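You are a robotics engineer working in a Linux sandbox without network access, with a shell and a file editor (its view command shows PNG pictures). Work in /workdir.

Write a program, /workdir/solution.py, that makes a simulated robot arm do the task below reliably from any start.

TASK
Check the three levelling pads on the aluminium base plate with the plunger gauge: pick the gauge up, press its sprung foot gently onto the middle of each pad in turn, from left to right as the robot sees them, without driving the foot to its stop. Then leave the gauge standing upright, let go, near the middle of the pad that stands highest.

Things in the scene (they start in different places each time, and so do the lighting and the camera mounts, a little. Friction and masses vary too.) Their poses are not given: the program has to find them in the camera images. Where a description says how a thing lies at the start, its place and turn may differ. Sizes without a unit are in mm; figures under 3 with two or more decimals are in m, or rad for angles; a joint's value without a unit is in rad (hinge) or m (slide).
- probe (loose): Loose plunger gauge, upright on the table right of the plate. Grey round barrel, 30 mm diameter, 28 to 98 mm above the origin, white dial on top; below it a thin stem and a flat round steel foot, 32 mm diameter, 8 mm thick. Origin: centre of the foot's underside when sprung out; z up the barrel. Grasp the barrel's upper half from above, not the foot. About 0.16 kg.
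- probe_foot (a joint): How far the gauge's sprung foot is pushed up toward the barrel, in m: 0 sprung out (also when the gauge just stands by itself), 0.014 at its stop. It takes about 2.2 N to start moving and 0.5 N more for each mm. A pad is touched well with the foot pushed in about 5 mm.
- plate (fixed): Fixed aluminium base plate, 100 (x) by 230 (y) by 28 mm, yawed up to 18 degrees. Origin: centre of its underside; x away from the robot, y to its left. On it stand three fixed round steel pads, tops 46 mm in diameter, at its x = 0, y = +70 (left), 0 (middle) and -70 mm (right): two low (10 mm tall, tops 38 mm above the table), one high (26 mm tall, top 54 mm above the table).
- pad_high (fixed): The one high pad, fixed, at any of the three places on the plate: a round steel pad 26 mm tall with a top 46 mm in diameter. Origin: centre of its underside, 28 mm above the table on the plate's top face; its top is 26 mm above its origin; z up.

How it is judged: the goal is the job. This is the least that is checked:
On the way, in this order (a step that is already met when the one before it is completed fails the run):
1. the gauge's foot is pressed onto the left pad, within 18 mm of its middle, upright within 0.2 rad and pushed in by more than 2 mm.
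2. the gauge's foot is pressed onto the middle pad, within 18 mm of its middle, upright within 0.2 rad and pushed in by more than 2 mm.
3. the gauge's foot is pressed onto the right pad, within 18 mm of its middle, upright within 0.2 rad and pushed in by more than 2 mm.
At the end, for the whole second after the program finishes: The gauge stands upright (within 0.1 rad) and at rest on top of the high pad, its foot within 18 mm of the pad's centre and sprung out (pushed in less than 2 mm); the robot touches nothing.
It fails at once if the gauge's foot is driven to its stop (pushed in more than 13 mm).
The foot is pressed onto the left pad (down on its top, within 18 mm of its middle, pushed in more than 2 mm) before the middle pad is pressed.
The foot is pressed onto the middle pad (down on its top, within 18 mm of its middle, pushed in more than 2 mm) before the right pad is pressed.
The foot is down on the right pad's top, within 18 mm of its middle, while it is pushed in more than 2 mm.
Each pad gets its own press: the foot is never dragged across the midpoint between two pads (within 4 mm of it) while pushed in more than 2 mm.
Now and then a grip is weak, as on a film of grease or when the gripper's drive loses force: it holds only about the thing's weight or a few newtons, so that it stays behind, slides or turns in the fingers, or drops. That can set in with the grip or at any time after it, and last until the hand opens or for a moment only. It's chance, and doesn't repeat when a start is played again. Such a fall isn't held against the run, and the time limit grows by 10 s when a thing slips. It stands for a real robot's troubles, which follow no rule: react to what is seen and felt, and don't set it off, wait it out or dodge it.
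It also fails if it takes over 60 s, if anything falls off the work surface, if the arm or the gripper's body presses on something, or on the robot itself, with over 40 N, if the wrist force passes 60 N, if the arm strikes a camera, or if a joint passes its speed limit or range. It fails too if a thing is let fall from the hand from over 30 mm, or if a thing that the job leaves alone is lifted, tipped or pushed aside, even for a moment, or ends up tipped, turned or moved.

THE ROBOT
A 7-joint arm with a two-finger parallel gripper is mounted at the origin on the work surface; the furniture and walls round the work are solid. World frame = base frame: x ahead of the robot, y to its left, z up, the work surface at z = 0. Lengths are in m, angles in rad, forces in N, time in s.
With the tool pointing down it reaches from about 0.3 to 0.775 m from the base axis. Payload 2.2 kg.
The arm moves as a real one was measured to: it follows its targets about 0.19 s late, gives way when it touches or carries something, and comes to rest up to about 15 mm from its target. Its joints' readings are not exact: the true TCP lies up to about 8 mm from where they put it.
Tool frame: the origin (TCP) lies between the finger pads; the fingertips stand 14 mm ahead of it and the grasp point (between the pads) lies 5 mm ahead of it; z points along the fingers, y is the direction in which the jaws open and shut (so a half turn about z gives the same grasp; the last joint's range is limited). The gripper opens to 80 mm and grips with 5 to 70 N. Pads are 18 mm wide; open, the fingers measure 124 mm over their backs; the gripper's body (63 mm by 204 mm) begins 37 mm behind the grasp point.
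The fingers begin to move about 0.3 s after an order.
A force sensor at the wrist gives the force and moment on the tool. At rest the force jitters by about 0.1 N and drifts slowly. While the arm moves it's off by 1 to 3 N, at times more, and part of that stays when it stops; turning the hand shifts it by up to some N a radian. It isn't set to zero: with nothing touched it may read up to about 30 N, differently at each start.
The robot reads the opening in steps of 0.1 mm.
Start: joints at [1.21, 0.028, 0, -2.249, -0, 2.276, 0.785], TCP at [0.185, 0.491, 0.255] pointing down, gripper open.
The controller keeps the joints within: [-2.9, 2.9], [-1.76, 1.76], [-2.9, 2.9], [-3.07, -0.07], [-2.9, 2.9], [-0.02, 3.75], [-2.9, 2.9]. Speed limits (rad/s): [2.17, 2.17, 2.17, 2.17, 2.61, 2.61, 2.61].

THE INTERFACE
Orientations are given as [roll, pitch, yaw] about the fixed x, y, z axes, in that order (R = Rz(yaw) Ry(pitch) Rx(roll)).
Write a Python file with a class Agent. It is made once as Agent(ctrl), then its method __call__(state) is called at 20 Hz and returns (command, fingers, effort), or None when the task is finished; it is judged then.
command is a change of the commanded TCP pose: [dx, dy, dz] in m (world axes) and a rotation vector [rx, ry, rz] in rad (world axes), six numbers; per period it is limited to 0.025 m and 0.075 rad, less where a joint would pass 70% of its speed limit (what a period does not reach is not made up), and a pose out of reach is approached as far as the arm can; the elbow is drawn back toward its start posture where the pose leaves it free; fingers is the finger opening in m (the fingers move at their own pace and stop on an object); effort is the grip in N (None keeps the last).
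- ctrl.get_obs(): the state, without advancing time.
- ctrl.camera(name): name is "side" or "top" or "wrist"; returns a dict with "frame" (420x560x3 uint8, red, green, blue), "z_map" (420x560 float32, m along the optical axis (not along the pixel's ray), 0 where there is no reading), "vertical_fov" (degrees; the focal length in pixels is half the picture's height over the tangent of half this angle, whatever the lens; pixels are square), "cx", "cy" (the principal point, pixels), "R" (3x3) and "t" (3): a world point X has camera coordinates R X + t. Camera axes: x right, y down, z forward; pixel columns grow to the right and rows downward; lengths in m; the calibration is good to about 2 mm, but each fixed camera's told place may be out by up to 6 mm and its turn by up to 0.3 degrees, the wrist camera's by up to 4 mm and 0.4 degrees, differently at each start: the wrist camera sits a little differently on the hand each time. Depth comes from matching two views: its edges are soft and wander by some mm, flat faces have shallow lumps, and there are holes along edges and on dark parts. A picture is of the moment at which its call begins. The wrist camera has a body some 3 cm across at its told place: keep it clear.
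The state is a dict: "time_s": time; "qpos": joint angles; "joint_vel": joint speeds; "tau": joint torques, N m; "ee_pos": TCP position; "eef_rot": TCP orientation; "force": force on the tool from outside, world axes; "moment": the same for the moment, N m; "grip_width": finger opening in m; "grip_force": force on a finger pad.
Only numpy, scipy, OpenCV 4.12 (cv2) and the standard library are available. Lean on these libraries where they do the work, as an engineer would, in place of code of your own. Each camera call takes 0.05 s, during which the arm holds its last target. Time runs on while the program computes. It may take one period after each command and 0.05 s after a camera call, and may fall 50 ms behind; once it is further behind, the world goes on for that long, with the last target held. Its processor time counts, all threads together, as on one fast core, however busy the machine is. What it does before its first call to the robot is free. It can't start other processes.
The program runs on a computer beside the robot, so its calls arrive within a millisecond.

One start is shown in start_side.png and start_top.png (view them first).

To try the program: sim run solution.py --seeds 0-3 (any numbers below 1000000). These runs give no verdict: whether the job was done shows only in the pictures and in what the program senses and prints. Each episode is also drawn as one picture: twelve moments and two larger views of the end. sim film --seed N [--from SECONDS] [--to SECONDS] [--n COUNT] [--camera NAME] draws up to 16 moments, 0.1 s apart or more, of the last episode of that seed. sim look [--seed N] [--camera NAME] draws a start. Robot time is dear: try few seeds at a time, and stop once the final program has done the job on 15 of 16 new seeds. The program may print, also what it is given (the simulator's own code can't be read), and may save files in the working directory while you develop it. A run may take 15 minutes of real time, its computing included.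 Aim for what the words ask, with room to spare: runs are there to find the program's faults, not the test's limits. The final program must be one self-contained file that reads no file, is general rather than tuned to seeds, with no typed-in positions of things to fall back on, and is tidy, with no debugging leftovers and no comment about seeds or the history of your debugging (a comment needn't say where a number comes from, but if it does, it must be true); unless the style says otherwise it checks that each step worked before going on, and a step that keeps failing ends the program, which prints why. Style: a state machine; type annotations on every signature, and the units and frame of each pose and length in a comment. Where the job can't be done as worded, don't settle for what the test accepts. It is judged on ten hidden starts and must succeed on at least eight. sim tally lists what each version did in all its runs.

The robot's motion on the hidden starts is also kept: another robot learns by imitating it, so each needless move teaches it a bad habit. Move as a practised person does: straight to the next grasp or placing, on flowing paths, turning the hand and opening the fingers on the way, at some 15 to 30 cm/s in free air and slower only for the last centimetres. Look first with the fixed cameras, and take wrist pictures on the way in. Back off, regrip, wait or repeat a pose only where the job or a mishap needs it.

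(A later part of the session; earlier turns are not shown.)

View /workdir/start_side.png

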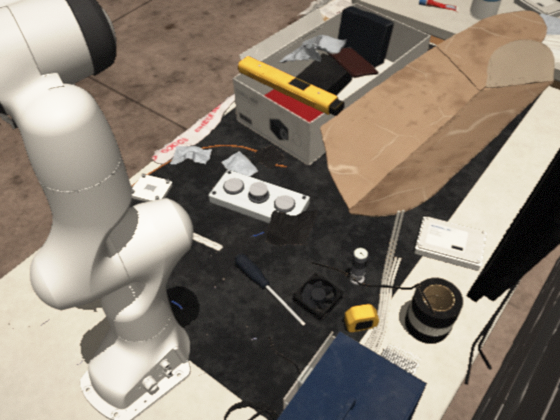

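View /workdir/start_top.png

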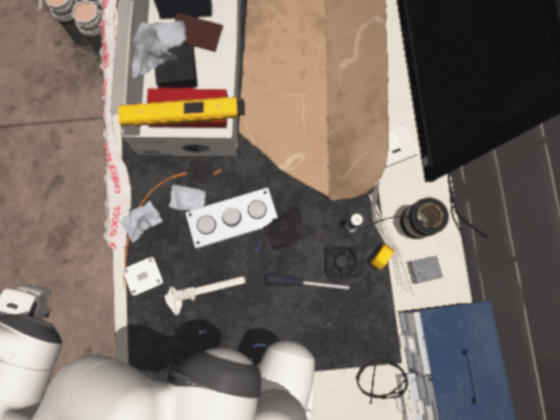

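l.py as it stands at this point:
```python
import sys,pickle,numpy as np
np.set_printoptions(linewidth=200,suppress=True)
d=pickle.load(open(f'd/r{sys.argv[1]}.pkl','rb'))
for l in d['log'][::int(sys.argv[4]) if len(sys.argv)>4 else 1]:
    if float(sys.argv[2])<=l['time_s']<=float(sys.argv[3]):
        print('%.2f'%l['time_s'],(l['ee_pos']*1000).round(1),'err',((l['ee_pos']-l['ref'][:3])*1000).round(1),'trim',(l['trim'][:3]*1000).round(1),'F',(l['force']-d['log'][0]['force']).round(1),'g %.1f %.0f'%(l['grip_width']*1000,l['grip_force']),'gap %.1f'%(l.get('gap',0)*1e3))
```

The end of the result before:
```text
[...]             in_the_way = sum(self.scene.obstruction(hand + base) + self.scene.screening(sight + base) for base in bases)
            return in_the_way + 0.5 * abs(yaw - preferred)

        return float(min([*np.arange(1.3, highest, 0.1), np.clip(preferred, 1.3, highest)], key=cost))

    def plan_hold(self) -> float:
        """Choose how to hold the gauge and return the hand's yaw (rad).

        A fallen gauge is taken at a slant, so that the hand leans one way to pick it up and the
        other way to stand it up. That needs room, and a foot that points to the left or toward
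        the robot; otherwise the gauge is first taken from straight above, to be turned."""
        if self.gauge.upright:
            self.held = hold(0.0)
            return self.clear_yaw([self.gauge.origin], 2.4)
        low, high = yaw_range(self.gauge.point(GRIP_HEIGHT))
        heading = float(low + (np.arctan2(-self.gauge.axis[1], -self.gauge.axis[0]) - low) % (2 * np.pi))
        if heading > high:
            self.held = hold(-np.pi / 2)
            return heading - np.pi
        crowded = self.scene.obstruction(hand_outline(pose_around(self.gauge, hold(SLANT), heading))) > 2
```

```bash
cd /workdir && cp solution.py old.py && python3 - <<'P'
import pickle,numpy as np
np.set_printoptions(linewidth=200,suppress=True)
L=np.array([2.17]*4+[2.61]*3)
for s in (103,101):
    d=pickle.load(open(f'd/r{s}.pkl','rb'))
    print(s)
    for l in d['log']:
        if l['time_s']<7.5 and round(l['time_s']*20)%3==0:
            print('%.2f'%l['time_s'],(l['ee_pos']*1e3).round(0),((l['ee_pos']-l['ref'][:3])*1e3).round(0),(l['trim'][:3]*1e3).round(0),np.round(l['qpos'],2),(l['joint_vel']/L).round(2))
P
python3 l.py 103 9.0 13
```

```text
103
0.00 [185. 492. 255.] [0. 0. 0.] [0. 0. 0.] [ 1.21  0.03  0.   -2.25 -0.    2.28  0.79] [ 0.  0.  0. -0. -0.  0.  0.]
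0.32 [185. 492. 255.] [ 0. -0. -0.] [-0.  0.  0.] [ 1.21  0.03  0.   -2.25 -0.    2.28  0.79] [ 0. -0.  0.  0.  0.  0. -0.]
0.47 [185. 492. 255.] [-0. -0. -0.] [0. 0. 0.] [ 1.21  0.03  0.   -2.25  0.    2.28  0.79] [ 0. -0. -0.  0. -0. -0.  0.]
0.62 [186. 491. 255.] [ 1. -0. -0.] [ 0. -0. -0.] [ 1.21  0.03 -0.   -2.25 -0.    2.28  0.78] [-0.01 -0.   -0.01 -0.    0.    0.   -0.03]
0.77 [195. 485. 253.] [ 4. -1. -2.] [-0. -0.  0.] [ 1.2   0.03 -0.01 -2.26 -0.    2.28  0.75] [-0.05 -0.01 -0.05 -0.05 -0.   -0.   -0.17]
0.92 [215. 465. 246.] [10. -3. -5.] [-0. -0.  0.] [ 1.17  0.01 -0.04 -2.29 -0.    2.28  0.66] [-0.1  -0.07 -0.1  -0.14  0.    0.03 -0.29]
1.07 [240. 435. 240.] [14. -4. -7.] [-0. -0.  0.] [ 1.14 -0.02 -0.07 -2.34 -0.    2.3   0.53] [-0.12 -0.11 -0.11 -0.18  0.    0.06 -0.33]
1.22 [263. 401. 235.] [15. -5. -6.] [-1. -0.  0.] [ 1.1  -0.06 -0.11 -2.4  -0.    2.32  0.4 ] [-0.12 -0.13 -0.11 -0.19 -0.02  0.06 -0.32]
1.37 [280. 367. 230.] [15. -6. -6.] [-1.  0.  0.] [ 1.06 -0.1  -0.14 -2.47 -0.02  2.34  0.28] [-0.11 -0.13 -0.11 -0.19 -0.04  0.05 -0.31]
1.52 [295. 332. 225.] [13. -7. -6.] [-1.  0.  0.] [ 1.02 -0.14 -0.18 -2.53 -0.04  2.36  0.16] [-0.12 -0.13 -0.12 -0.18 -0.05  0.05 -0.31]
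1.67 [308. 295. 220.] [12. -8. -5.] [-1.  0.  1.] [ 0.98 -0.18 -0.22 -2.58 -0.06  2.38  0.04] [-0.14 -0.12 -0.12 -0.17 -0.07  0.04 -0.31]
1.82 [319. 258. 215.] [ 12. -10.  -5.] [-1.  1.  1.] [ 0.93 -0.22 -0.26 -2.64 -0.09  2.4  -0.09] [-0.16 -0.12 -0.12 -0.17 -0.08  0.04 -0.32]
1.97 [327. 219. 210.] [ 11. -11.  -5.] [-1.  1.  1.] [ 0.88 -0.26 -0.3  -2.69 -0.13  2.41 -0.21] [-0.18 -0.12 -0.13 -0.16 -0.1   0.03 -0.32]
2.12 [333. 179. 205.] [ 10. -12.  -5.] [-1.  1.  1.] [ 0.82 -0.3  -0.34 -2.74 -0.17  2.42 -0.34] [-0.2  -0.12 -0.14 -0.15 -0.11  0.03 -0.33]
2.27 [337. 138. 200.] [  9. -14.  -5.] [-2.  1.  1.] [ 0.75 -0.34 -0.39 -2.79 -0.22  2.43 -0.47] [-0.21 -0.12 -0.16 -0.13 -0.13  0.02 -0.34]
2.42 [339.  96. 195.] [  8. -16.  -4.] [-2.  1.  1.] [ 0.68 -0.38 -0.45 -2.83 -0.27  2.44 -0.6 ] [-0.22 -0.11 -0.19 -0.11 -0.16  0.01 -0.34]
2.57 [337.  52. 191.] [  7. -17.  -4.] [-2.  1.  1.] [ 0.61 -0.41 -0.51 -2.86 -0.34  2.44 -0.74] [-0.22 -0.1  -0.21 -0.09 -0.17  0.   -0.36]
2.72 [333.   8. 186.] [  5. -19.  -4.] [-2.  1.  1.] [ 0.54 -0.44 -0.58 -2.88 -0.41  2.44 -0.88] [-0.22 -0.08 -0.24 -0.06 -0.18  0.   -0.37]
2.87 [327. -37. 181.] [  3. -20.  -3.] [-2.  2.  1.] [ 0.47 -0.46 -0.67 -2.89 -0.48  2.44 -1.03] [-0.22 -0.05 -0.26 -0.02 -0.18  0.   -0.39]
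3.02 [318. -82. 177.] [  0. -21.  -3.] [-2.  2.  1.] [ 0.4  -0.47 -0.76 -2.9  -0.54  2.45 -1.19] [-0.2  -0.02 -0.29 -0.   -0.16  0.02 -0.41]
3.17 [ 305. -126.  171.] [ -4. -18.  -3.] [-2.  2.  1.] [ 0.34 -0.47 -0.85 -2.89 -0.6   2.46 -1.35] [-0.16 -0.   -0.31  0.04 -0.13  0.02 -0.43]
3.32 [ 291. -169.  167.] [ -6. -15.  -2.] [-2.  2.  1.] [ 0.29 -0.47 -0.96 -2.87 -0.64  2.47 -1.53] [-0.11  0.01 -0.33  0.09 -0.06  0.02 -0.47]
3.47 [ 278. -211.  165.] [-6. -9.  1.] [-2.  2.  1.] [ 0.27 -0.46 -1.06 -2.84 -0.65  2.48 -1.71] [-0.06  0.05 -0.24  0.1  -0.    0.03 -0.37]
3.62 [ 266. -246.  161.] [-4.  2.  2.] [-2.  2.  1.] [ 0.26 -0.43 -1.14 -2.8  -0.65  2.5  -1.86] [-0.    0.13 -0.27  0.12  0.03  0.08 -0.39]
3.77 [ 256. -274.  157.] [-4.  3.  2.] [-1.  2.  1.] [ 0.26 -0.38 -1.21 -2.77 -0.6   2.53 -1.99] [ 0.04  0.17 -0.14  0.06  0.18  0.12 -0.29]
3.92 [ 258. -283.  148.] [-2.  6. -1.] [-1.  2.  1.] [ 0.31 -0.32 -1.27 -2.76 -0.49  2.59 -2.1 ] [ 0.34  0.27 -0.29  0.04  0.39  0.18 -0.31]
4.07 [ 263. -284.  132.] [-4. 13. -5.] [-1.  1.  1.] [ 0.48 -0.22 -1.41 -2.74 -0.34  2.65 -2.21] [ 0.65  0.28 -0.55  0.05  0.28  0.11 -0.2 ]
4.22 [ 267. -290.  123.] [-10.  19.   2.] [-0.  1.  1.] [ 0.71 -0.15 -1.61 -2.72 -0.29  2.68 -2.25] [ 0.71  0.13 -0.65  0.07 -0.    0.05  0.  ]
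4.37 [ 273. -299.  121.] [-13.  22.  16.] [1. 0. 1.] [ 0.92 -0.14 -1.81 -2.69 -0.31  2.69 -2.24] [ 0.48 -0.   -0.48  0.08 -0.13  0.    0.08]
4.52 [ 277. -310.  120.] [-16.  20.  28.] [ 2. -1. -1.] [ 1.05 -0.15 -1.95 -2.66 -0.41  2.69 -2.17] [ 0.31 -0.11 -0.34  0.09 -0.26 -0.    0.21]
4.82 [ 284. -314.  113.] [-15.  19.  26.] [ 7. -6. -4.] [ 1.11 -0.23 -2.03 -2.63 -0.52  2.69 -2.08] [ 0.   -0.09 -0.03  0.03 -0.08  0.    0.05]
4.97 [ 287. -316.  111.] [-12.  17.  24.] [ 9. -8. -5.] [ 1.11 -0.26 -2.04 -2.62 -0.56  2.69 -2.05] [ 0.   -0.09 -0.02  0.04 -0.09 -0.    0.06]
5.12 [ 290. -318.  110.] [-9. 14. 23.] [ 12. -11.  -7.] [ 1.11 -0.28 -2.05 -2.61 -0.59  2.69 -2.03] [ 0.01 -0.08 -0.03  0.05 -0.08 -0.02  0.06]
5.27 [ 293. -321.  108.] [-7. 12. 21.] [ 14. -14.  -9.] [ 1.12 -0.31 -2.06 -2.59 -0.62  2.67 -2.01] [ 0.02 -0.08 -0.03  0.05 -0.08 -0.04  0.06]
5.42 [ 295. -323.  107.] [-4. 10. 20.] [ 16. -16. -11.] [ 1.13 -0.34 -2.06 -2.57 -0.65  2.66 -1.99] [ 0.02 -0.07 -0.02  0.05 -0.07 -0.04  0.05]
5.57 [ 298. -325.  105.] [-1.  7. 18.] [ 17. -19. -13.] [ 1.13 -0.36 -2.07 -2.56 -0.68  2.64 -1.97] [ 0.02 -0.07 -0.02  0.05 -0.07 -0.04  0.05]
5.72 [ 299. -328.  103.] [ 0.  5. 17.] [ 17. -21. -14.] [ 1.14 -0.38 -2.08 -2.54 -0.7   2.63 -1.95] [ 0.01 -0.06 -0.02  0.04 -0.07 -0.03  0.04]
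5.87 [ 300. -330.  102.] [ 1.  2. 15.] [ 16. -22. -16.] [ 1.14 -0.4  -2.08 -2.53 -0.73  2.62 -1.93] [-0.   -0.05 -0.01  0.03 -0.06 -0.02  0.04]
6.02 [ 300. -332.  100.] [ 1.  1. 13.] [ 16. -22. -18.] [ 1.14 -0.42 -2.09 -2.52 -0.75  2.61 -1.92] [ 0.   -0.05 -0.01  0.02 -0.06 -0.02  0.04]
6.17 [ 300. -332.   98.] [ 1.  0. 11.] [ 16. -22. -20.] [ 1.14 -0.43 -2.09 -2.52 -0.77  2.6  -1.91] [-0.   -0.04 -0.01  0.01 -0.05 -0.01  0.04]
6.32 [ 300. -332.   96.] [1. 0. 9.] [ 15. -23. -22.] [ 1.14 -0.44 -2.09 -2.52 -0.8   2.6  -1.89] [ 0.   -0.03 -0.01  0.01 -0.05 -0.01  0.04]
6.47 [ 300. -332.   94.] [1. 0. 7.] [ 15. -23. -23.] [ 1.14 -0.45 -2.09 -2.51 -0.82  2.6  -1.88] [ 0.   -0.03 -0.01  0.01 -0.05 -0.01  0.03]
6.62 [ 300. -332.   92.] [1. 0. 6.] [ 15. -23. -25.] [ 1.14 -0.46 -2.09 -2.51 -0.83  2.59 -1.86] [-0.   -0.03 -0.01  0.01 -0.05 -0.01  0.03]
6.77 [ 300. -332.   91.] [1. 0. 4.] [ 14. -23. -26.] [ 1.14 -0.47 -2.1  -2.51 -0.85  2.59 -1.85] [-0.   -0.03 -0.    0.01 -0.04 -0.01  0.03]
6.92 [ 300. -332.   89.] [1. 1. 3.] [ 14. -23. -26.] [ 1.14 -0.48 -2.1  -2.5  -0.87  2.59 -1.84] [-0.   -0.02 -0.    0.01 -0.03 -0.01  0.02]
7.07 [ 301. -332.   89.] [2. 0. 2.] [ 14. -23. -26.] [ 1.14 -0.49 -2.1  -2.5  -0.88  2.58 -1.83] [-0.   -0.02  0.    0.   -0.02 -0.01  0.01]
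7.22 [ 301. -332.   89.] [1. 0. 2.] [ 14. -23. -26.] [ 1.13 -0.49 -2.09 -2.5  -0.88  2.58 -1.83] [-0.05 -0.01  0.05 -0.    0.   -0.02 -0.  ]
7.37 [ 301. -333.   95.] [ 2. -0.  3.] [ 14. -23. -26.] [ 1.1  -0.49 -2.05 -2.5  -0.87  2.56 -1.83] [-0.19  0.    0.23  0.    0.06 -0.08 -0.  ]
101
0.00 [185. 492. 255.] [0. 0. 0.] [ 0. -0.  0.] [ 1.21  0.03  0.   -2.25  0.    2.28  0.79] [ 0. -0. -0. -0. -0. -0.  0.]
0.43 [185. 492. 255.] [ 0. -0. -0.] [0. 0. 0.] [ 1.21  0.03  0.   -2.25  0.    2.28  0.79] [ 0. -0.  0.  0.  0.  0.  0.]
0.58 [186. 491. 255.] [ 0. -0. -0.] [ 0. -0. -0.] [ 1.21  0.03  0.   -2.25 -0.    2.28  0.79] [-0.  0. -0. -0.  0.  0. -0.]
0.73 [189. 488. 253.] [ 2. -1. -2.] [ 0. -0.  0.] [ 1.21  0.03 -0.   -2.25  0.    2.28  0.76] [-0.03 -0.02 -0.03 -0.06 -0.    0.   -0.13]
0.88 [199. 469. 247.] [ 6. -2. -6.] [-0. -0.  0.] [ 1.19  0.01 -0.02 -2.29  0.    2.28  0.68] [-0.07 -0.11 -0.08 -0.18  0.    0.03 -0.28]
1.03 [217. 437. 241.] [11. -3. -7.] [-0. -0.  0.] [ 1.16 -0.04 -0.05 -2.37 -0.    2.3   0.56] [-0.1  -0.18 -0.11 -0.26 -0.01  0.06 -0.35]
1.18 [234. 398. 236.] [14. -4. -7.] [-0. -0.  0.] [ 1.13 -0.1  -0.09 -2.46 -0.01  2.32  0.41] [-0.1  -0.2  -0.12 -0.27 -0.04  0.06 -0.36]
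1.33 [249. 359. 231.] [14. -6. -6.] [-1. -0.  0.] [ 1.1  -0.17 -0.13 -2.54 -0.03  2.34  0.27] [-0.11 -0.2  -0.13 -0.25 -0.06  0.05 -0.36]
1.48 [262. 319. 227.] [14. -8. -5.] [-1.  0.  0.] [ 1.06 -0.23 -0.18 -2.62 -0.06  2.36  0.13] [-0.12 -0.18 -0.14 -0.22 -0.09  0.04 -0.36]
1.63 [274. 280. 222.] [13. -9. -5.] [-1.  0.  0.] [ 1.01 -0.29 -0.23 -2.69 -0.1   2.37 -0.01] [-0.15 -0.16 -0.15 -0.19 -0.1   0.03 -0.37]
1.78 [287. 241. 217.] [ 13. -10.  -5.] [-1.  0.  1.] [ 0.96 -0.33 -0.28 -2.74 -0.14  2.38 -0.16] [-0.17 -0.14 -0.16 -0.16 -0.12  0.02 -0.38]
1.93 [299. 202. 212.] [ 13. -12.  -4.] [-1.  1.  1.] [ 0.9  -0.38 -0.33 -2.79 -0.19  2.39 -0.31] [-0.18 -0.11 -0.18 -0.12 -0.13  0.02 -0.39]
2.08 [311. 163. 207.] [ 12. -13.  -4.] [-1.  1.  1.] [ 0.84 -0.41 -0.4  -2.82 -0.25  2.4  -0.47] [-0.18 -0.08 -0.21 -0.08 -0.14  0.02 -0.4 ]
2.23 [322. 123. 203.] [ 11. -14.  -3.] [-1.  1.  1.] [ 0.79 -0.43 -0.47 -2.84 -0.3   2.41 -0.63] [-0.17 -0.04 -0.22 -0.05 -0.14  0.02 -0.42]
2.38 [333.  84. 198.] [ 10. -14.  -2.] [-2.  1.  1.] [ 0.73 -0.44 -0.54 -2.85 -0.35  2.42 -0.79] [-0.16 -0.   -0.24 -0.01 -0.12  0.03 -0.43]
2.53 [342.  46. 194.] [  7. -14.  -1.] [-2.  1.  1.] [ 0.69 -0.44 -0.62 -2.85 -0.4   2.43 -0.96] [-0.13  0.   -0.25  0.   -0.1   0.05 -0.44]
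2.68 [348.  10. 189.] [  2. -12.  -0.] [-2.  1.  1.] [ 0.65 -0.43 -0.7  -2.85 -0.43  2.45 -1.14] [-0.11  0.03 -0.25  0.04 -0.05  0.05 -0.46]
2.83 [355. -25. 186.] [-2. -7.  1.] [-2.  1.  1.] [ 0.62 -0.41 -0.78 -2.83 -0.43  2.47 -1.31] [-0.07  0.08 -0.18  0.07 -0.    0.04 -0.36]
2.98 [363. -53. 182.] [-5.  3.  3.] [-2.  1.  1.] [ 0.61 -0.38 -0.84 -2.8  -0.43  2.49 -1.46] [ 0.    0.11 -0.2   0.09 -0.    0.04 -0.35]
3.13 [370. -84. 178.] [-8. 11.  4.] [-2.  1.  1.] [ 0.61 -0.33 -0.92 -2.76 -0.43  2.51 -1.63] [ 0.02  0.14 -0.23  0.11  0.04  0.05 -0.4 ]
3.28 [ 376. -117.  173.] [-12.  18.   5.] [-1.  1.  1.] [ 0.64 -0.28 -1.01 -2.72 -0.39  2.53 -1.8 ] [ 0.11  0.16 -0.28  0.13  0.13  0.04 -0.42]
3.43 [ 382. -144.  168.] [-16.  29.   5.] [-1.  1.  1.] [ 0.69 -0.22 -1.11 -2.68 -0.31  2.55 -1.99] [ 0.19  0.19 -0.29  0.13  0.22  0.03 -0.42]
3.58 [ 388. -165.  163.] [-19.  44.   5.] [-1.  1.  0.] [ 0.77 -0.15 -1.21 -2.64 -0.18  2.56 -2.17] [ 0.2   0.23 -0.24  0.11  0.34  0.02 -0.41]
3.73 [ 392. -179.  160.] [-19.  51.   5.] [ 0. -1. -0.] [ 0.81 -0.07 -1.27 -2.61 -0.02  2.56 -2.34] [ 0.06  0.27 -0.05  0.1   0.3   0.   -0.32]
3.88 [ 398. -188.  160.] [-15.  47.   5.] [ 2. -2. -1.] [ 0.81  0.   -1.26 -2.58  0.04  2.56 -2.41] [-0.01  0.15  0.05  0.04  0.07  0.01 -0.07]
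4.03 [ 403. -188.  158.] [-10.  47.   3.] [ 4. -4. -1.] [ 0.78  0.04 -1.21 -2.57  0.09  2.57 -2.44] [-0.19  0.12  0.23  0.03  0.18  0.04 -0.15]
4.18 [ 410. -189.  154.] [-5. 47.  2.] [ 5. -5. -2.] [ 0.7   0.09 -1.11 -2.56  0.18  2.59 -2.53] [-0.33  0.19  0.37  0.07  0.3   0.04 -0.25]
4.33 [ 420. -194.  145.] [-3. 45.  4.] [ 5. -6. -2.] [ 0.58  0.16 -0.98 -2.52  0.3   2.6  -2.62] [-0.38  0.25  0.42  0.13  0.28  0.04 -0.22]
4.63 [ 439. -204.  111.] [-7. 42.  5.] [ 6. -7. -3.] [ 0.37  0.32 -0.76 -2.44  0.44  2.63 -2.72] [-0.21  0.19  0.23  0.11  0.09  0.03 -0.06]
4.78 [ 446. -207.   97.] [-9. 42.  4.] [ 8. -9. -3.] [ 0.31  0.37 -0.69 -2.4   0.46  2.64 -2.74] [-0.17  0.11  0.18  0.09 -0.    0.02 -0.  ]
4.93 [ 450. -210.   90.] [-7. 39.  0.] [ 10. -11.  -3.] [ 0.26  0.39 -0.64 -2.38  0.46  2.64 -2.74] [-0.12  0.03  0.11  0.04  0.    0.01 -0.01]
5.08 [ 453. -212.   89.] [-5. 37. -1.] [ 11. -14.  -3.] [ 0.23  0.39 -0.61 -2.37  0.46  2.64 -2.74] [-0.11 -0.    0.09  0.03  0.    0.01 -0.02]
5.23 [ 456. -214.   88.] [-2. 34. -1.] [ 13. -16.  -3.] [ 0.19  0.39 -0.58 -2.36  0.46  2.65 -2.75] [-0.12  0.    0.1   0.03 -0.04  0.01 -0.  ]
5.38 [ 458. -217.   88.] [-1. 31. -2.] [ 13. -19.  -2.] [ 0.15  0.39 -0.55 -2.35  0.44  2.65 -2.75] [-0.11  0.    0.09  0.02 -0.05  0.01 -0.  ]
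5.53 [ 459. -220.   87.] [ 1. 28. -3.] [ 13. -22.  -2.] [ 0.12  0.39 -0.52 -2.35  0.42  2.65 -2.75] [-0.1  -0.    0.08  0.02 -0.05  0.01 -0.  ]
5.68 [ 460. -223.   86.] [ 1. 24. -3.] [ 13. -24.  -1.] [ 0.08  0.39 -0.49 -2.34  0.4   2.66 -2.75] [-0.1   0.    0.07  0.01 -0.05  0.01  0.  ]
5.83 [ 460. -227.   86.] [ 1. 21. -4.] [ 12. -27.  -0.] [ 0.05  0.39 -0.47 -2.34  0.38  2.66 -2.75] [-0.09 -0.01  0.07  0.01 -0.05  0.    0.  ]
5.98 [ 459. -230.   86.] [ 1. 18. -4.] [ 12. -30.   1.] [ 0.02  0.39 -0.45 -2.33  0.36  2.66 -2.75] [-0.09 -0.01  0.06  0.01 -0.04  0.    0.  ]
6.13 [ 459. -233.   87.] [ 0. 15. -3.] [ 12. -32.   1.] [-0.    0.39 -0.43 -2.33  0.35  2.66 -2.74] [-0.08 -0.02  0.06  0.   -0.04 -0.    0.02]
6.28 [ 459. -235.   88.] [ 0. 13. -2.] [ 12. -32.   2.] [-0.03  0.38 -0.41 -2.33  0.33  2.66 -2.73] [-0.08 -0.01  0.06  0.   -0.04 -0.    0.03]
6.43 [ 459. -236.   89.] [ 0. 11. -1.] [ 12. -32.   2.] [-0.05  0.38 -0.39 -2.33  0.31  2.66 -2.72] [-0.07 -0.01  0.06 -0.   -0.04  0.    0.04]
6.58 [ 459. -236.   89.] [ 1. 11. -0.] [ 11. -32.   2.] [-0.07  0.37 -0.37 -2.33  0.29  2.66 -2.7 ] [-0.06 -0.01  0.06 -0.   -0.04  0.    0.04]
6.73 [ 459. -236.   90.] [ 1. 12. -0.] [ 11. -32.   2.] [-0.09  0.37 -0.35 -2.33  0.28  2.66 -2.69] [-0.06 -0.01  0.05 -0.   -0.04  0.    0.03]
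6.88 [ 460. -236.   90.] [ 1. 12. -0.] [ 11. -32.   2.] [-0.11  0.37 -0.34 -2.33  0.26  2.66 -2.68] [-0.06 -0.01  0.05 -0.   -0.04  0.    0.03]
7.03 [ 460. -237.   90.] [ 1. 11.  0.] [ 10. -32.   2.] [-0.13  0.36 -0.32 -2.33  0.25  2.67 -2.67] [-0.06 -0.01  0.05  0.   -0.03  0.    0.02]
7.33 [ 460. -237.   90.] [ 1. 11.  0.] [ 10. -32.   2.] [-0.16  0.36 -0.29 -2.33  0.23  2.67 -2.65] [-0.04 -0.01  0.03  0.   -0.03 -0.    0.02]
7.48 [ 461. -238.   93.] [ 2. 10.  1.] [ 10. -32.   2.] [-0.17  0.35 -0.29 -2.33  0.21  2.67 -2.64] [-0.01 -0.05  0.01  0.   -0.08  0.    0.06]
9.02 [395.  -99.5 197.3] err [-0.6  7.1 -2.6] trim [ 11.9 -23.  -26.5] F [-0.8  2.2 -0.8] g 29.3 40 gap 55.1
9.07 [398.1 -89.5 196.5] err [-2.7  4.7 -3.3] trim [ 11.9 -23.  -26.5] F [ 0.4  2.4 -1.3] g 29.3 40 gap 54.3
9.12 [402.1 -77.9 196.3] err [-4.1  3.8 -3.5] trim [ 11.9 -23.  -26.5] F [-2.3  3.  -3.1] g 29.3 40 gap 54.1
9.17 [406.9 -64.8 196.7] err [-4.6  4.5 -3.1] trim [ 12.  -23.1 -26.5] F [-2.2  3.2 -3.8] g 29.3 40 gap 54.5
9.22 [412.2 -50.8 197.4] err [-4.5  6.1 -2.5] trim [ 12.  -23.1 -26.5] F [-1.2  3.3 -2.7] g 29.3 40 gap 55.2
9.27 [417.8 -36.6 198.1] err [-4.3  7.9 -1.7] trim [ 12.  -23.1 -26.5] F [-0.4  2.9 -1.7] g 29.3 40 gap 55.9
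9.32 [423.4 -22.7 198.7] err [-4.   9.4 -1.1] trim [ 12.1 -23.2 -26.5] F [-1.9  3.9 -1.2] g 29.3 40 gap 56.5
9.37 [428.8  -9.3 199.1] err [-3.9 10.4 -0.7] trim [ 12.1 -23.3 -26.5] F [-1.1  3.6 -2.8] g 29.3 40 gap 56.9
9.42 [434.1   3.6 199.3] err [-3.8 10.9 -0.5] trim [ 12.1 -23.3 -26.5] F [-1.7  2.3 -4.4] g 29.3 40 gap 56.5
9.52 [444.6  28.  199.4] err [-3.9 10.4 -0.4] trim [ 12.1 -23.4 -26.5] F [-1.1  1.5 -2.4] g 29.3 40 gap 56.5
9.57 [449.2  38.2 199. ] err [-4.6  8.2 -0.9] trim [ 12.2 -23.4 -26.5] F [-2.5  2.2 -1.5] g 29.3 40 gap 56.1
9.62 [453.4  47.2 198.3] err [-5.8  4.8 -1.5] trim [ 12.2 -23.5 -26.5] F [-2.5  1.4 -2.2] g 29.3 40 gap 55.4
9.67 [458.2  56.4 198.1] err [-6.3  1.5 -1.8] trim [ 12.3 -23.5 -26.4] F [-2.   1.6 -3.1] g 29.3 40 gap 55.2
9.72 [464.4  66.1 198.4] err [-5.5 -0.8 -1.4] trim [ 12.4 -23.5 -26.4] F [-2.3  4.7 -2.7] g 29.3 40 gap 55.6
9.77 [471.6  75.8 199.1] err [-4.3 -1.5 -0.7] trim [ 12.4 -23.5 -26.4] F [-2.1  3.8 -1.5] g 29.3 40 gap 56.3
9.82 [479.3  85.2 199.8] err [-3.3 -0.8 -0.3] trim [ 12.5 -23.6 -26.4] F [-1.4  3.  -0.6] g 29.3 40 gap 56.9
9.87 [486.6  94.2 200. ] err [-3.   0.6 -0.2] trim [ 12.5 -23.6 -26.4] F [-0.9  4.7 -1.1] g 29.3 40 gap 55.6
9.97 [498.3 110.5 199. ] err [-3.8  1.8 -1.5] trim [ 12.6 -23.6 -26.4] F [0.2 4.  0.5] g 29.3 40 gap 54.6
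10.02 [502.5 117.1 197.8] err [-4.1  0.2 -2.7] trim [ 12.7 -23.7 -26.3] F [ 0.4  3.8 -1.4] g 29.3 40 gap 53.5
10.07 [505.5 122.2 196.4] err [-4.3 -2.1 -4.1] trim [ 12.8 -23.7 -26.2] F [ 0.6  3.6 -2.1] g 29.3 40 gap 52.0
10.12 [507.8 126.4 194.7] err [-4.5 -3.5 -5.8] trim [ 12.9 -23.7 -26. ] F [-0.4  4.  -1.7] g 29.3 40 gap 50.4
10.17 [509.1 129.8 192.5] err [-4.8 -3.9 -7.8] trim [ 13.1 -23.7 -25.8] F [-0.2  3.7 -0.6] g 29.3 40 gap 48.2
10.22 [509.4 132.1 189.5] err [-5.3 -3.9 -9.6] trim [ 13.2 -23.6 -25.7] F [-1.4  3.5 -0.7] g 29.3 40 gap 45.2
10.27 [508.8 133.4 185.7] err [ -6.   -3.8 -10.8] trim [ 13.4 -23.5 -25.5] F [-0.9  2.6  0.2] g 29.3 40 gap 41.3
10.32 [508. 134. 181.] err [ -6.6  -3.8 -11.2] trim [ 13.6 -23.4 -25.3] F [-1.1  3.2 -1. ] g 29.3 40 gap 36.7
10.37 [507.6 134.1 175.8] err [ -6.8  -4.2 -10.4] trim [ 13.8 -23.3 -25.1] F [-1.   3.2 -1.3] g 29.3 40 gap 31.4
10.42 [507.7 133.9 170.1] err [-6.6 -4.6 -9. ] trim [ 14.1 -23.1 -24.9] F [-1.3  2.1 -2.6] g 29.3 40 gap 25.8
10.47 [507.8 133.6 164.4] err [-6.3 -5.  -7.4] trim [ 14.5 -22.8 -24.6] F [-1.7  2.5 -3. ] g 29.3 40 gap 20.1
10.52 [507.9 133.2 159.1] err [-6.3 -5.4 -4.4] trim [ 15.  -22.4 -24.6] F [-1.3  2.8 -2.8] g 29.3 40 gap 14.1
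10.62 [507.9 132.7 151.2] err [-6.2 -5.9 -3.6] trim [ 15.6 -21.8 -24.6] F [-1.6  2.5 -2.9] g 29.3 40 gap 6.3
10.67 [508.2 132.7 149.2] err [-6.  -6.  -3.9] trim [ 16.3 -21.2 -24.6] F [-1.8  2.6 -2.4] g 29.3 40 gap 4.2
10.72 [508.6 132.8 148.1] err [-5.6 -5.8 -4.5] trim [ 16.9 -20.5 -24.6] F [-1.1  2.4 -2.4] g 29.3 40 gap 3.1
10.77 [509.1 133.3 147.7] err [-5.1 -5.3 -4.9] trim [ 17.4 -19.9 -24.6] F [-1.2  2.7 -2.2] g 29.3 40 gap 2.8
10.82 [509.5 134.1 147.8] err [-4.5 -4.6 -3.2] trim [ 17.9 -19.4 -24.6] F [-1.6  2.4 -2.3] g 29.3 40 gap 2.9
10.87 [510.  135.  148.2] err [-3.7 -3.9 -1.3] trim [ 18.2 -18.9 -24.6] F [-1.2  2.5 -1.5] g 29.6 17 gap 3.2
10.92 [510.7 136.1 148.7] err [-2.6 -3.2  0.7] trim [ 18.5 -18.6 -24.6] F [-1.9  2.4  0.2] g 29.6 13 gap 3.7
10.97 [511.4 137.3 149.1] err [-1.4 -2.4  2.7] trim [ 18.7 -18.4 -24.6] F [-0.9  2.4 -1.3] g 29.3 40 gap 4.1
11.02 [511.9 138.2 149.1] err [-0.7 -1.7  4.3] trim [ 18.8 -18.2 -24.6] F [-1.1  2.5 -1.3] g 29.3 40 gap 4.1
11.07 [512.2 138.8 148.9] err [-0.3 -1.1  5.8] trim [ 18.9 -18.1 -24.6] F [-1.4  2.2  1. ] g 29.3 40 gap 3.9
11.12 [512.7 139.3 148.7] err [ 0.1 -0.6  7.4] trim [ 18.9 -18.  -24.6] F [-1.4  2.2  1.3] g 29.3 40 gap 3.7
11.17 [513.1 139.6 148.3] err [ 0.6 -0.3  8.7] trim [ 18.8 -18.  -24.6] F [-1.6  2.4  1.6] g 29.3 40 gap 3.3
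11.22 [513.5 139.8 147.7] err [ 0.9 -0.1  9.6] trim [ 18.7 -18.  -24.6] F [-1.7  2.5  2.1] g 29.3 40 gap 2.7
11.27 [513.8 139.9 146.9] err [ 1.2  0.1 10.2] trim [ 18.7 -18.  -24.6] F [-1.6  2.   2.4] g 29.3 40 gap 1.9
11.32 [514.  140.1 145.9] err [ 1.4  0.2 10.3] trim [ 18.7 -18.  -24.6] F [-1.4  2.5  2.8] g 29.3 40 gap 0.9
11.37 [514.2 140.1 144.8] err [ 1.6  0.3 10.2] trim [ 18.7 -18.  -24.6] F [-2.1  2.8  3.4] g 29.3 40 gap -0.2
11.42 [514.3 140.2 143.7] err [1.7 0.4 9.9] trim [ 18.7 -18.  -24.6] F [-1.9  2.6  3.7] g 29.3 40 gap -1.3
11.47 [514.4 140.3 142.7] err [1.8 0.4 9.5] trim [ 18.7 -18.  -24.6] F [-1.9  2.   4.1] g 29.3 40 gap -2.3
11.52 [514.5 140.4 141.9] err [1.9 0.5 9.2] trim [ 18.7 -18.  -24.6] F [-1.9  2.   4.5] g 29.3 40 gap -3.1
11.57 [514.5 140.4 141.3] err [1.9 0.5 9. ] trim [ 18.7 -18.  -24.6] F [-2.3  2.1  4.8] g 29.3 40 gap -3.7
11.62 [514.5 140.5 140.9] err [2.  0.6 9.1] trim [ 18.7 -18.  -24.6] F [-2.2  2.2  4.9] g 29.3 40 gap -4.1
11.67 [514.6 140.5 140.6] err [2.  0.6 8.8] trim [ 18.7 -18.  -24.6] F [-2.   1.9  4.7] g 29.3 40 gap -4.4
11.72 [514.6 140.5 140.4] err [2.  0.6 8.6] trim [ 18.7 -18.  -24.6] F [-2.   1.8  5.1] g 29.3 40 gap -4.6
11.77 [514.6 140.5 140.2] err [2.1 0.6 8.5] trim [ 18.7 -18.  -24.6] F [-2.   1.5  5.5] g 29.3 40 gap -8.7
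11.87 [514.6 140.5 140.1] err [2.1 0.6 8.3] trim [ 18.7 -18.  -24.6] F [-1.9  1.6  5.5] g 29.3 40 gap -8.8
11.92 [514.6 140.5 140. ] err [2.1 0.6 8.3] trim [ 18.7 -18.  -24.6] F [-2.   1.6  5.5] g 29.3 40 gap -8.9
11.97 [514.8 140.4 140.1] err [2.2 0.5 8.3] trim [ 18.7 -18.  -24.6] F [-2.4  1.7  5.4] g 29.3 40 gap -8.8
12.02 [515.2 140.5 140.4] err [2.6 0.6 8.6] trim [ 18.7 -18.  -24.6] F [-2.6  1.9  4.9] g 29.3 40 gap -8.5
12.07 [516.2 140.7 141.3] err [3.6 0.9 9. ] trim [ 18.7 -18.  -24.6] F [-2.1  1.2  4. ] g 29.3 40 gap -7.6
12.12 [517.5 141.2 142.8] err [5.  1.3 8.2] trim [ 18.7 -18.  -24.6] F [-2.2  2.4  3.7] g 29.3 40 gap -6.1
12.17 [519.  141.7 144.9] err [6.4 1.8 5.7] trim [ 18.7 -18.  -24.6] F [-1.4  2.8  2.5] g 29.3 40 gap -4.0
12.22 [520.  142.2 147.1] err [7.4 2.3 2. ] trim [ 18.7 -18.  -24.6] F [-1.1  3.   2.5] g 29.3 40 gap -1.8
12.27 [520.5 142.5 148.9] err [ 7.9  2.6 -1.8] trim [ 18.7 -18.  -24.6] F [-1.3  2.5  1.9] g 29.3 40 gap -0.0
12.32 [520.6 142.7 149.8] err [ 8.   2.8 -4.7] trim [ 18.7 -18.  -24.6] F [-1.2  2.7 -1.2] g 29.3 40 gap 0.9
12.37 [520.3 142.8 149.7] err [ 7.7  2.9 -6.3] trim [ 18.7 -18.  -24.6] F [-1.2  2.8 -1.8] g 29.3 40 gap 0.8
12.42 [519.8 142.8 149.4] err [ 7.3  2.9 -6.7] trim [ 18.7 -18.  -24.6] F [-0.9  3.  -1.7] g 29.3 40 gap 0.5
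12.47 [519.6 142.8 149.2] err [ 7.   2.9 -6.8] trim [ 18.7 -18.  -24.6] F [-0.8  3.  -0.1] g 29.3 40 gap 0.3
12.52 [519.5 142.8 149.2] err [ 7.   2.9 -6.8] trim [ 18.7 -18.  -24.6] F [-1.   3.1 -0.1] g 31.5 0 gap 0.3
12.57 [519.4 142.8 149.2] err [ 6.8  2.9 -6.9] trim [ 18.7 -18.  -24.6] F [-1.   2.8 -0.2] g 35.4 0 gap 0.3
12.62 [519.3 142.8 149.2] err [ 6.7  2.9 -6.8] trim [ 18.  -18.3 -24.1] F [-1.1  2.8 -0.3] g 40.0 0 gap 7.9
12.72 [519.1 142.7 149.4] err [ 6.6  2.8 -6.7] trim [ 17.3 -18.6 -23.6] F [-1.2  2.8 -0.1] g 49.9 0 gap 8.1
12.77 [519.1 142.7 149.5] err [ 6.6  2.8 -6.6] trim [ 16.6 -18.9 -23.1] F [-1.   2.8 -0.3] g 55.0 0 gap 8.2
12.82 [519.1 142.6 149.5] err [ 6.5  2.7 -6.5] trim [ 16.1 -19.1 -22.8] F [-1.   2.6 -0.3] g 59.9 0 gap 8.2
12.87 [519.  142.4 149.5] err [ 6.4  2.6 -6.6] trim [ 15.7 -19.3 -22.5] F [-1.1  2.7 -0. ] g 63.2 0 gap 8.2
12.92 [518.8 142.5 149.5] err [ 6.1  2.5 -6.4] trim [ 15.3 -19.4 -22.2] F [-1.5  2.3  0. ] g 64.4 0 gap 8.1
12.97 [518.6 142.7 149.2] err [ 5.3  2.3 -5.6] trim [ 15.  -19.5 -22.1] F [-1.2  2.7  0.3] g 64.8 0 gap 7.9
```

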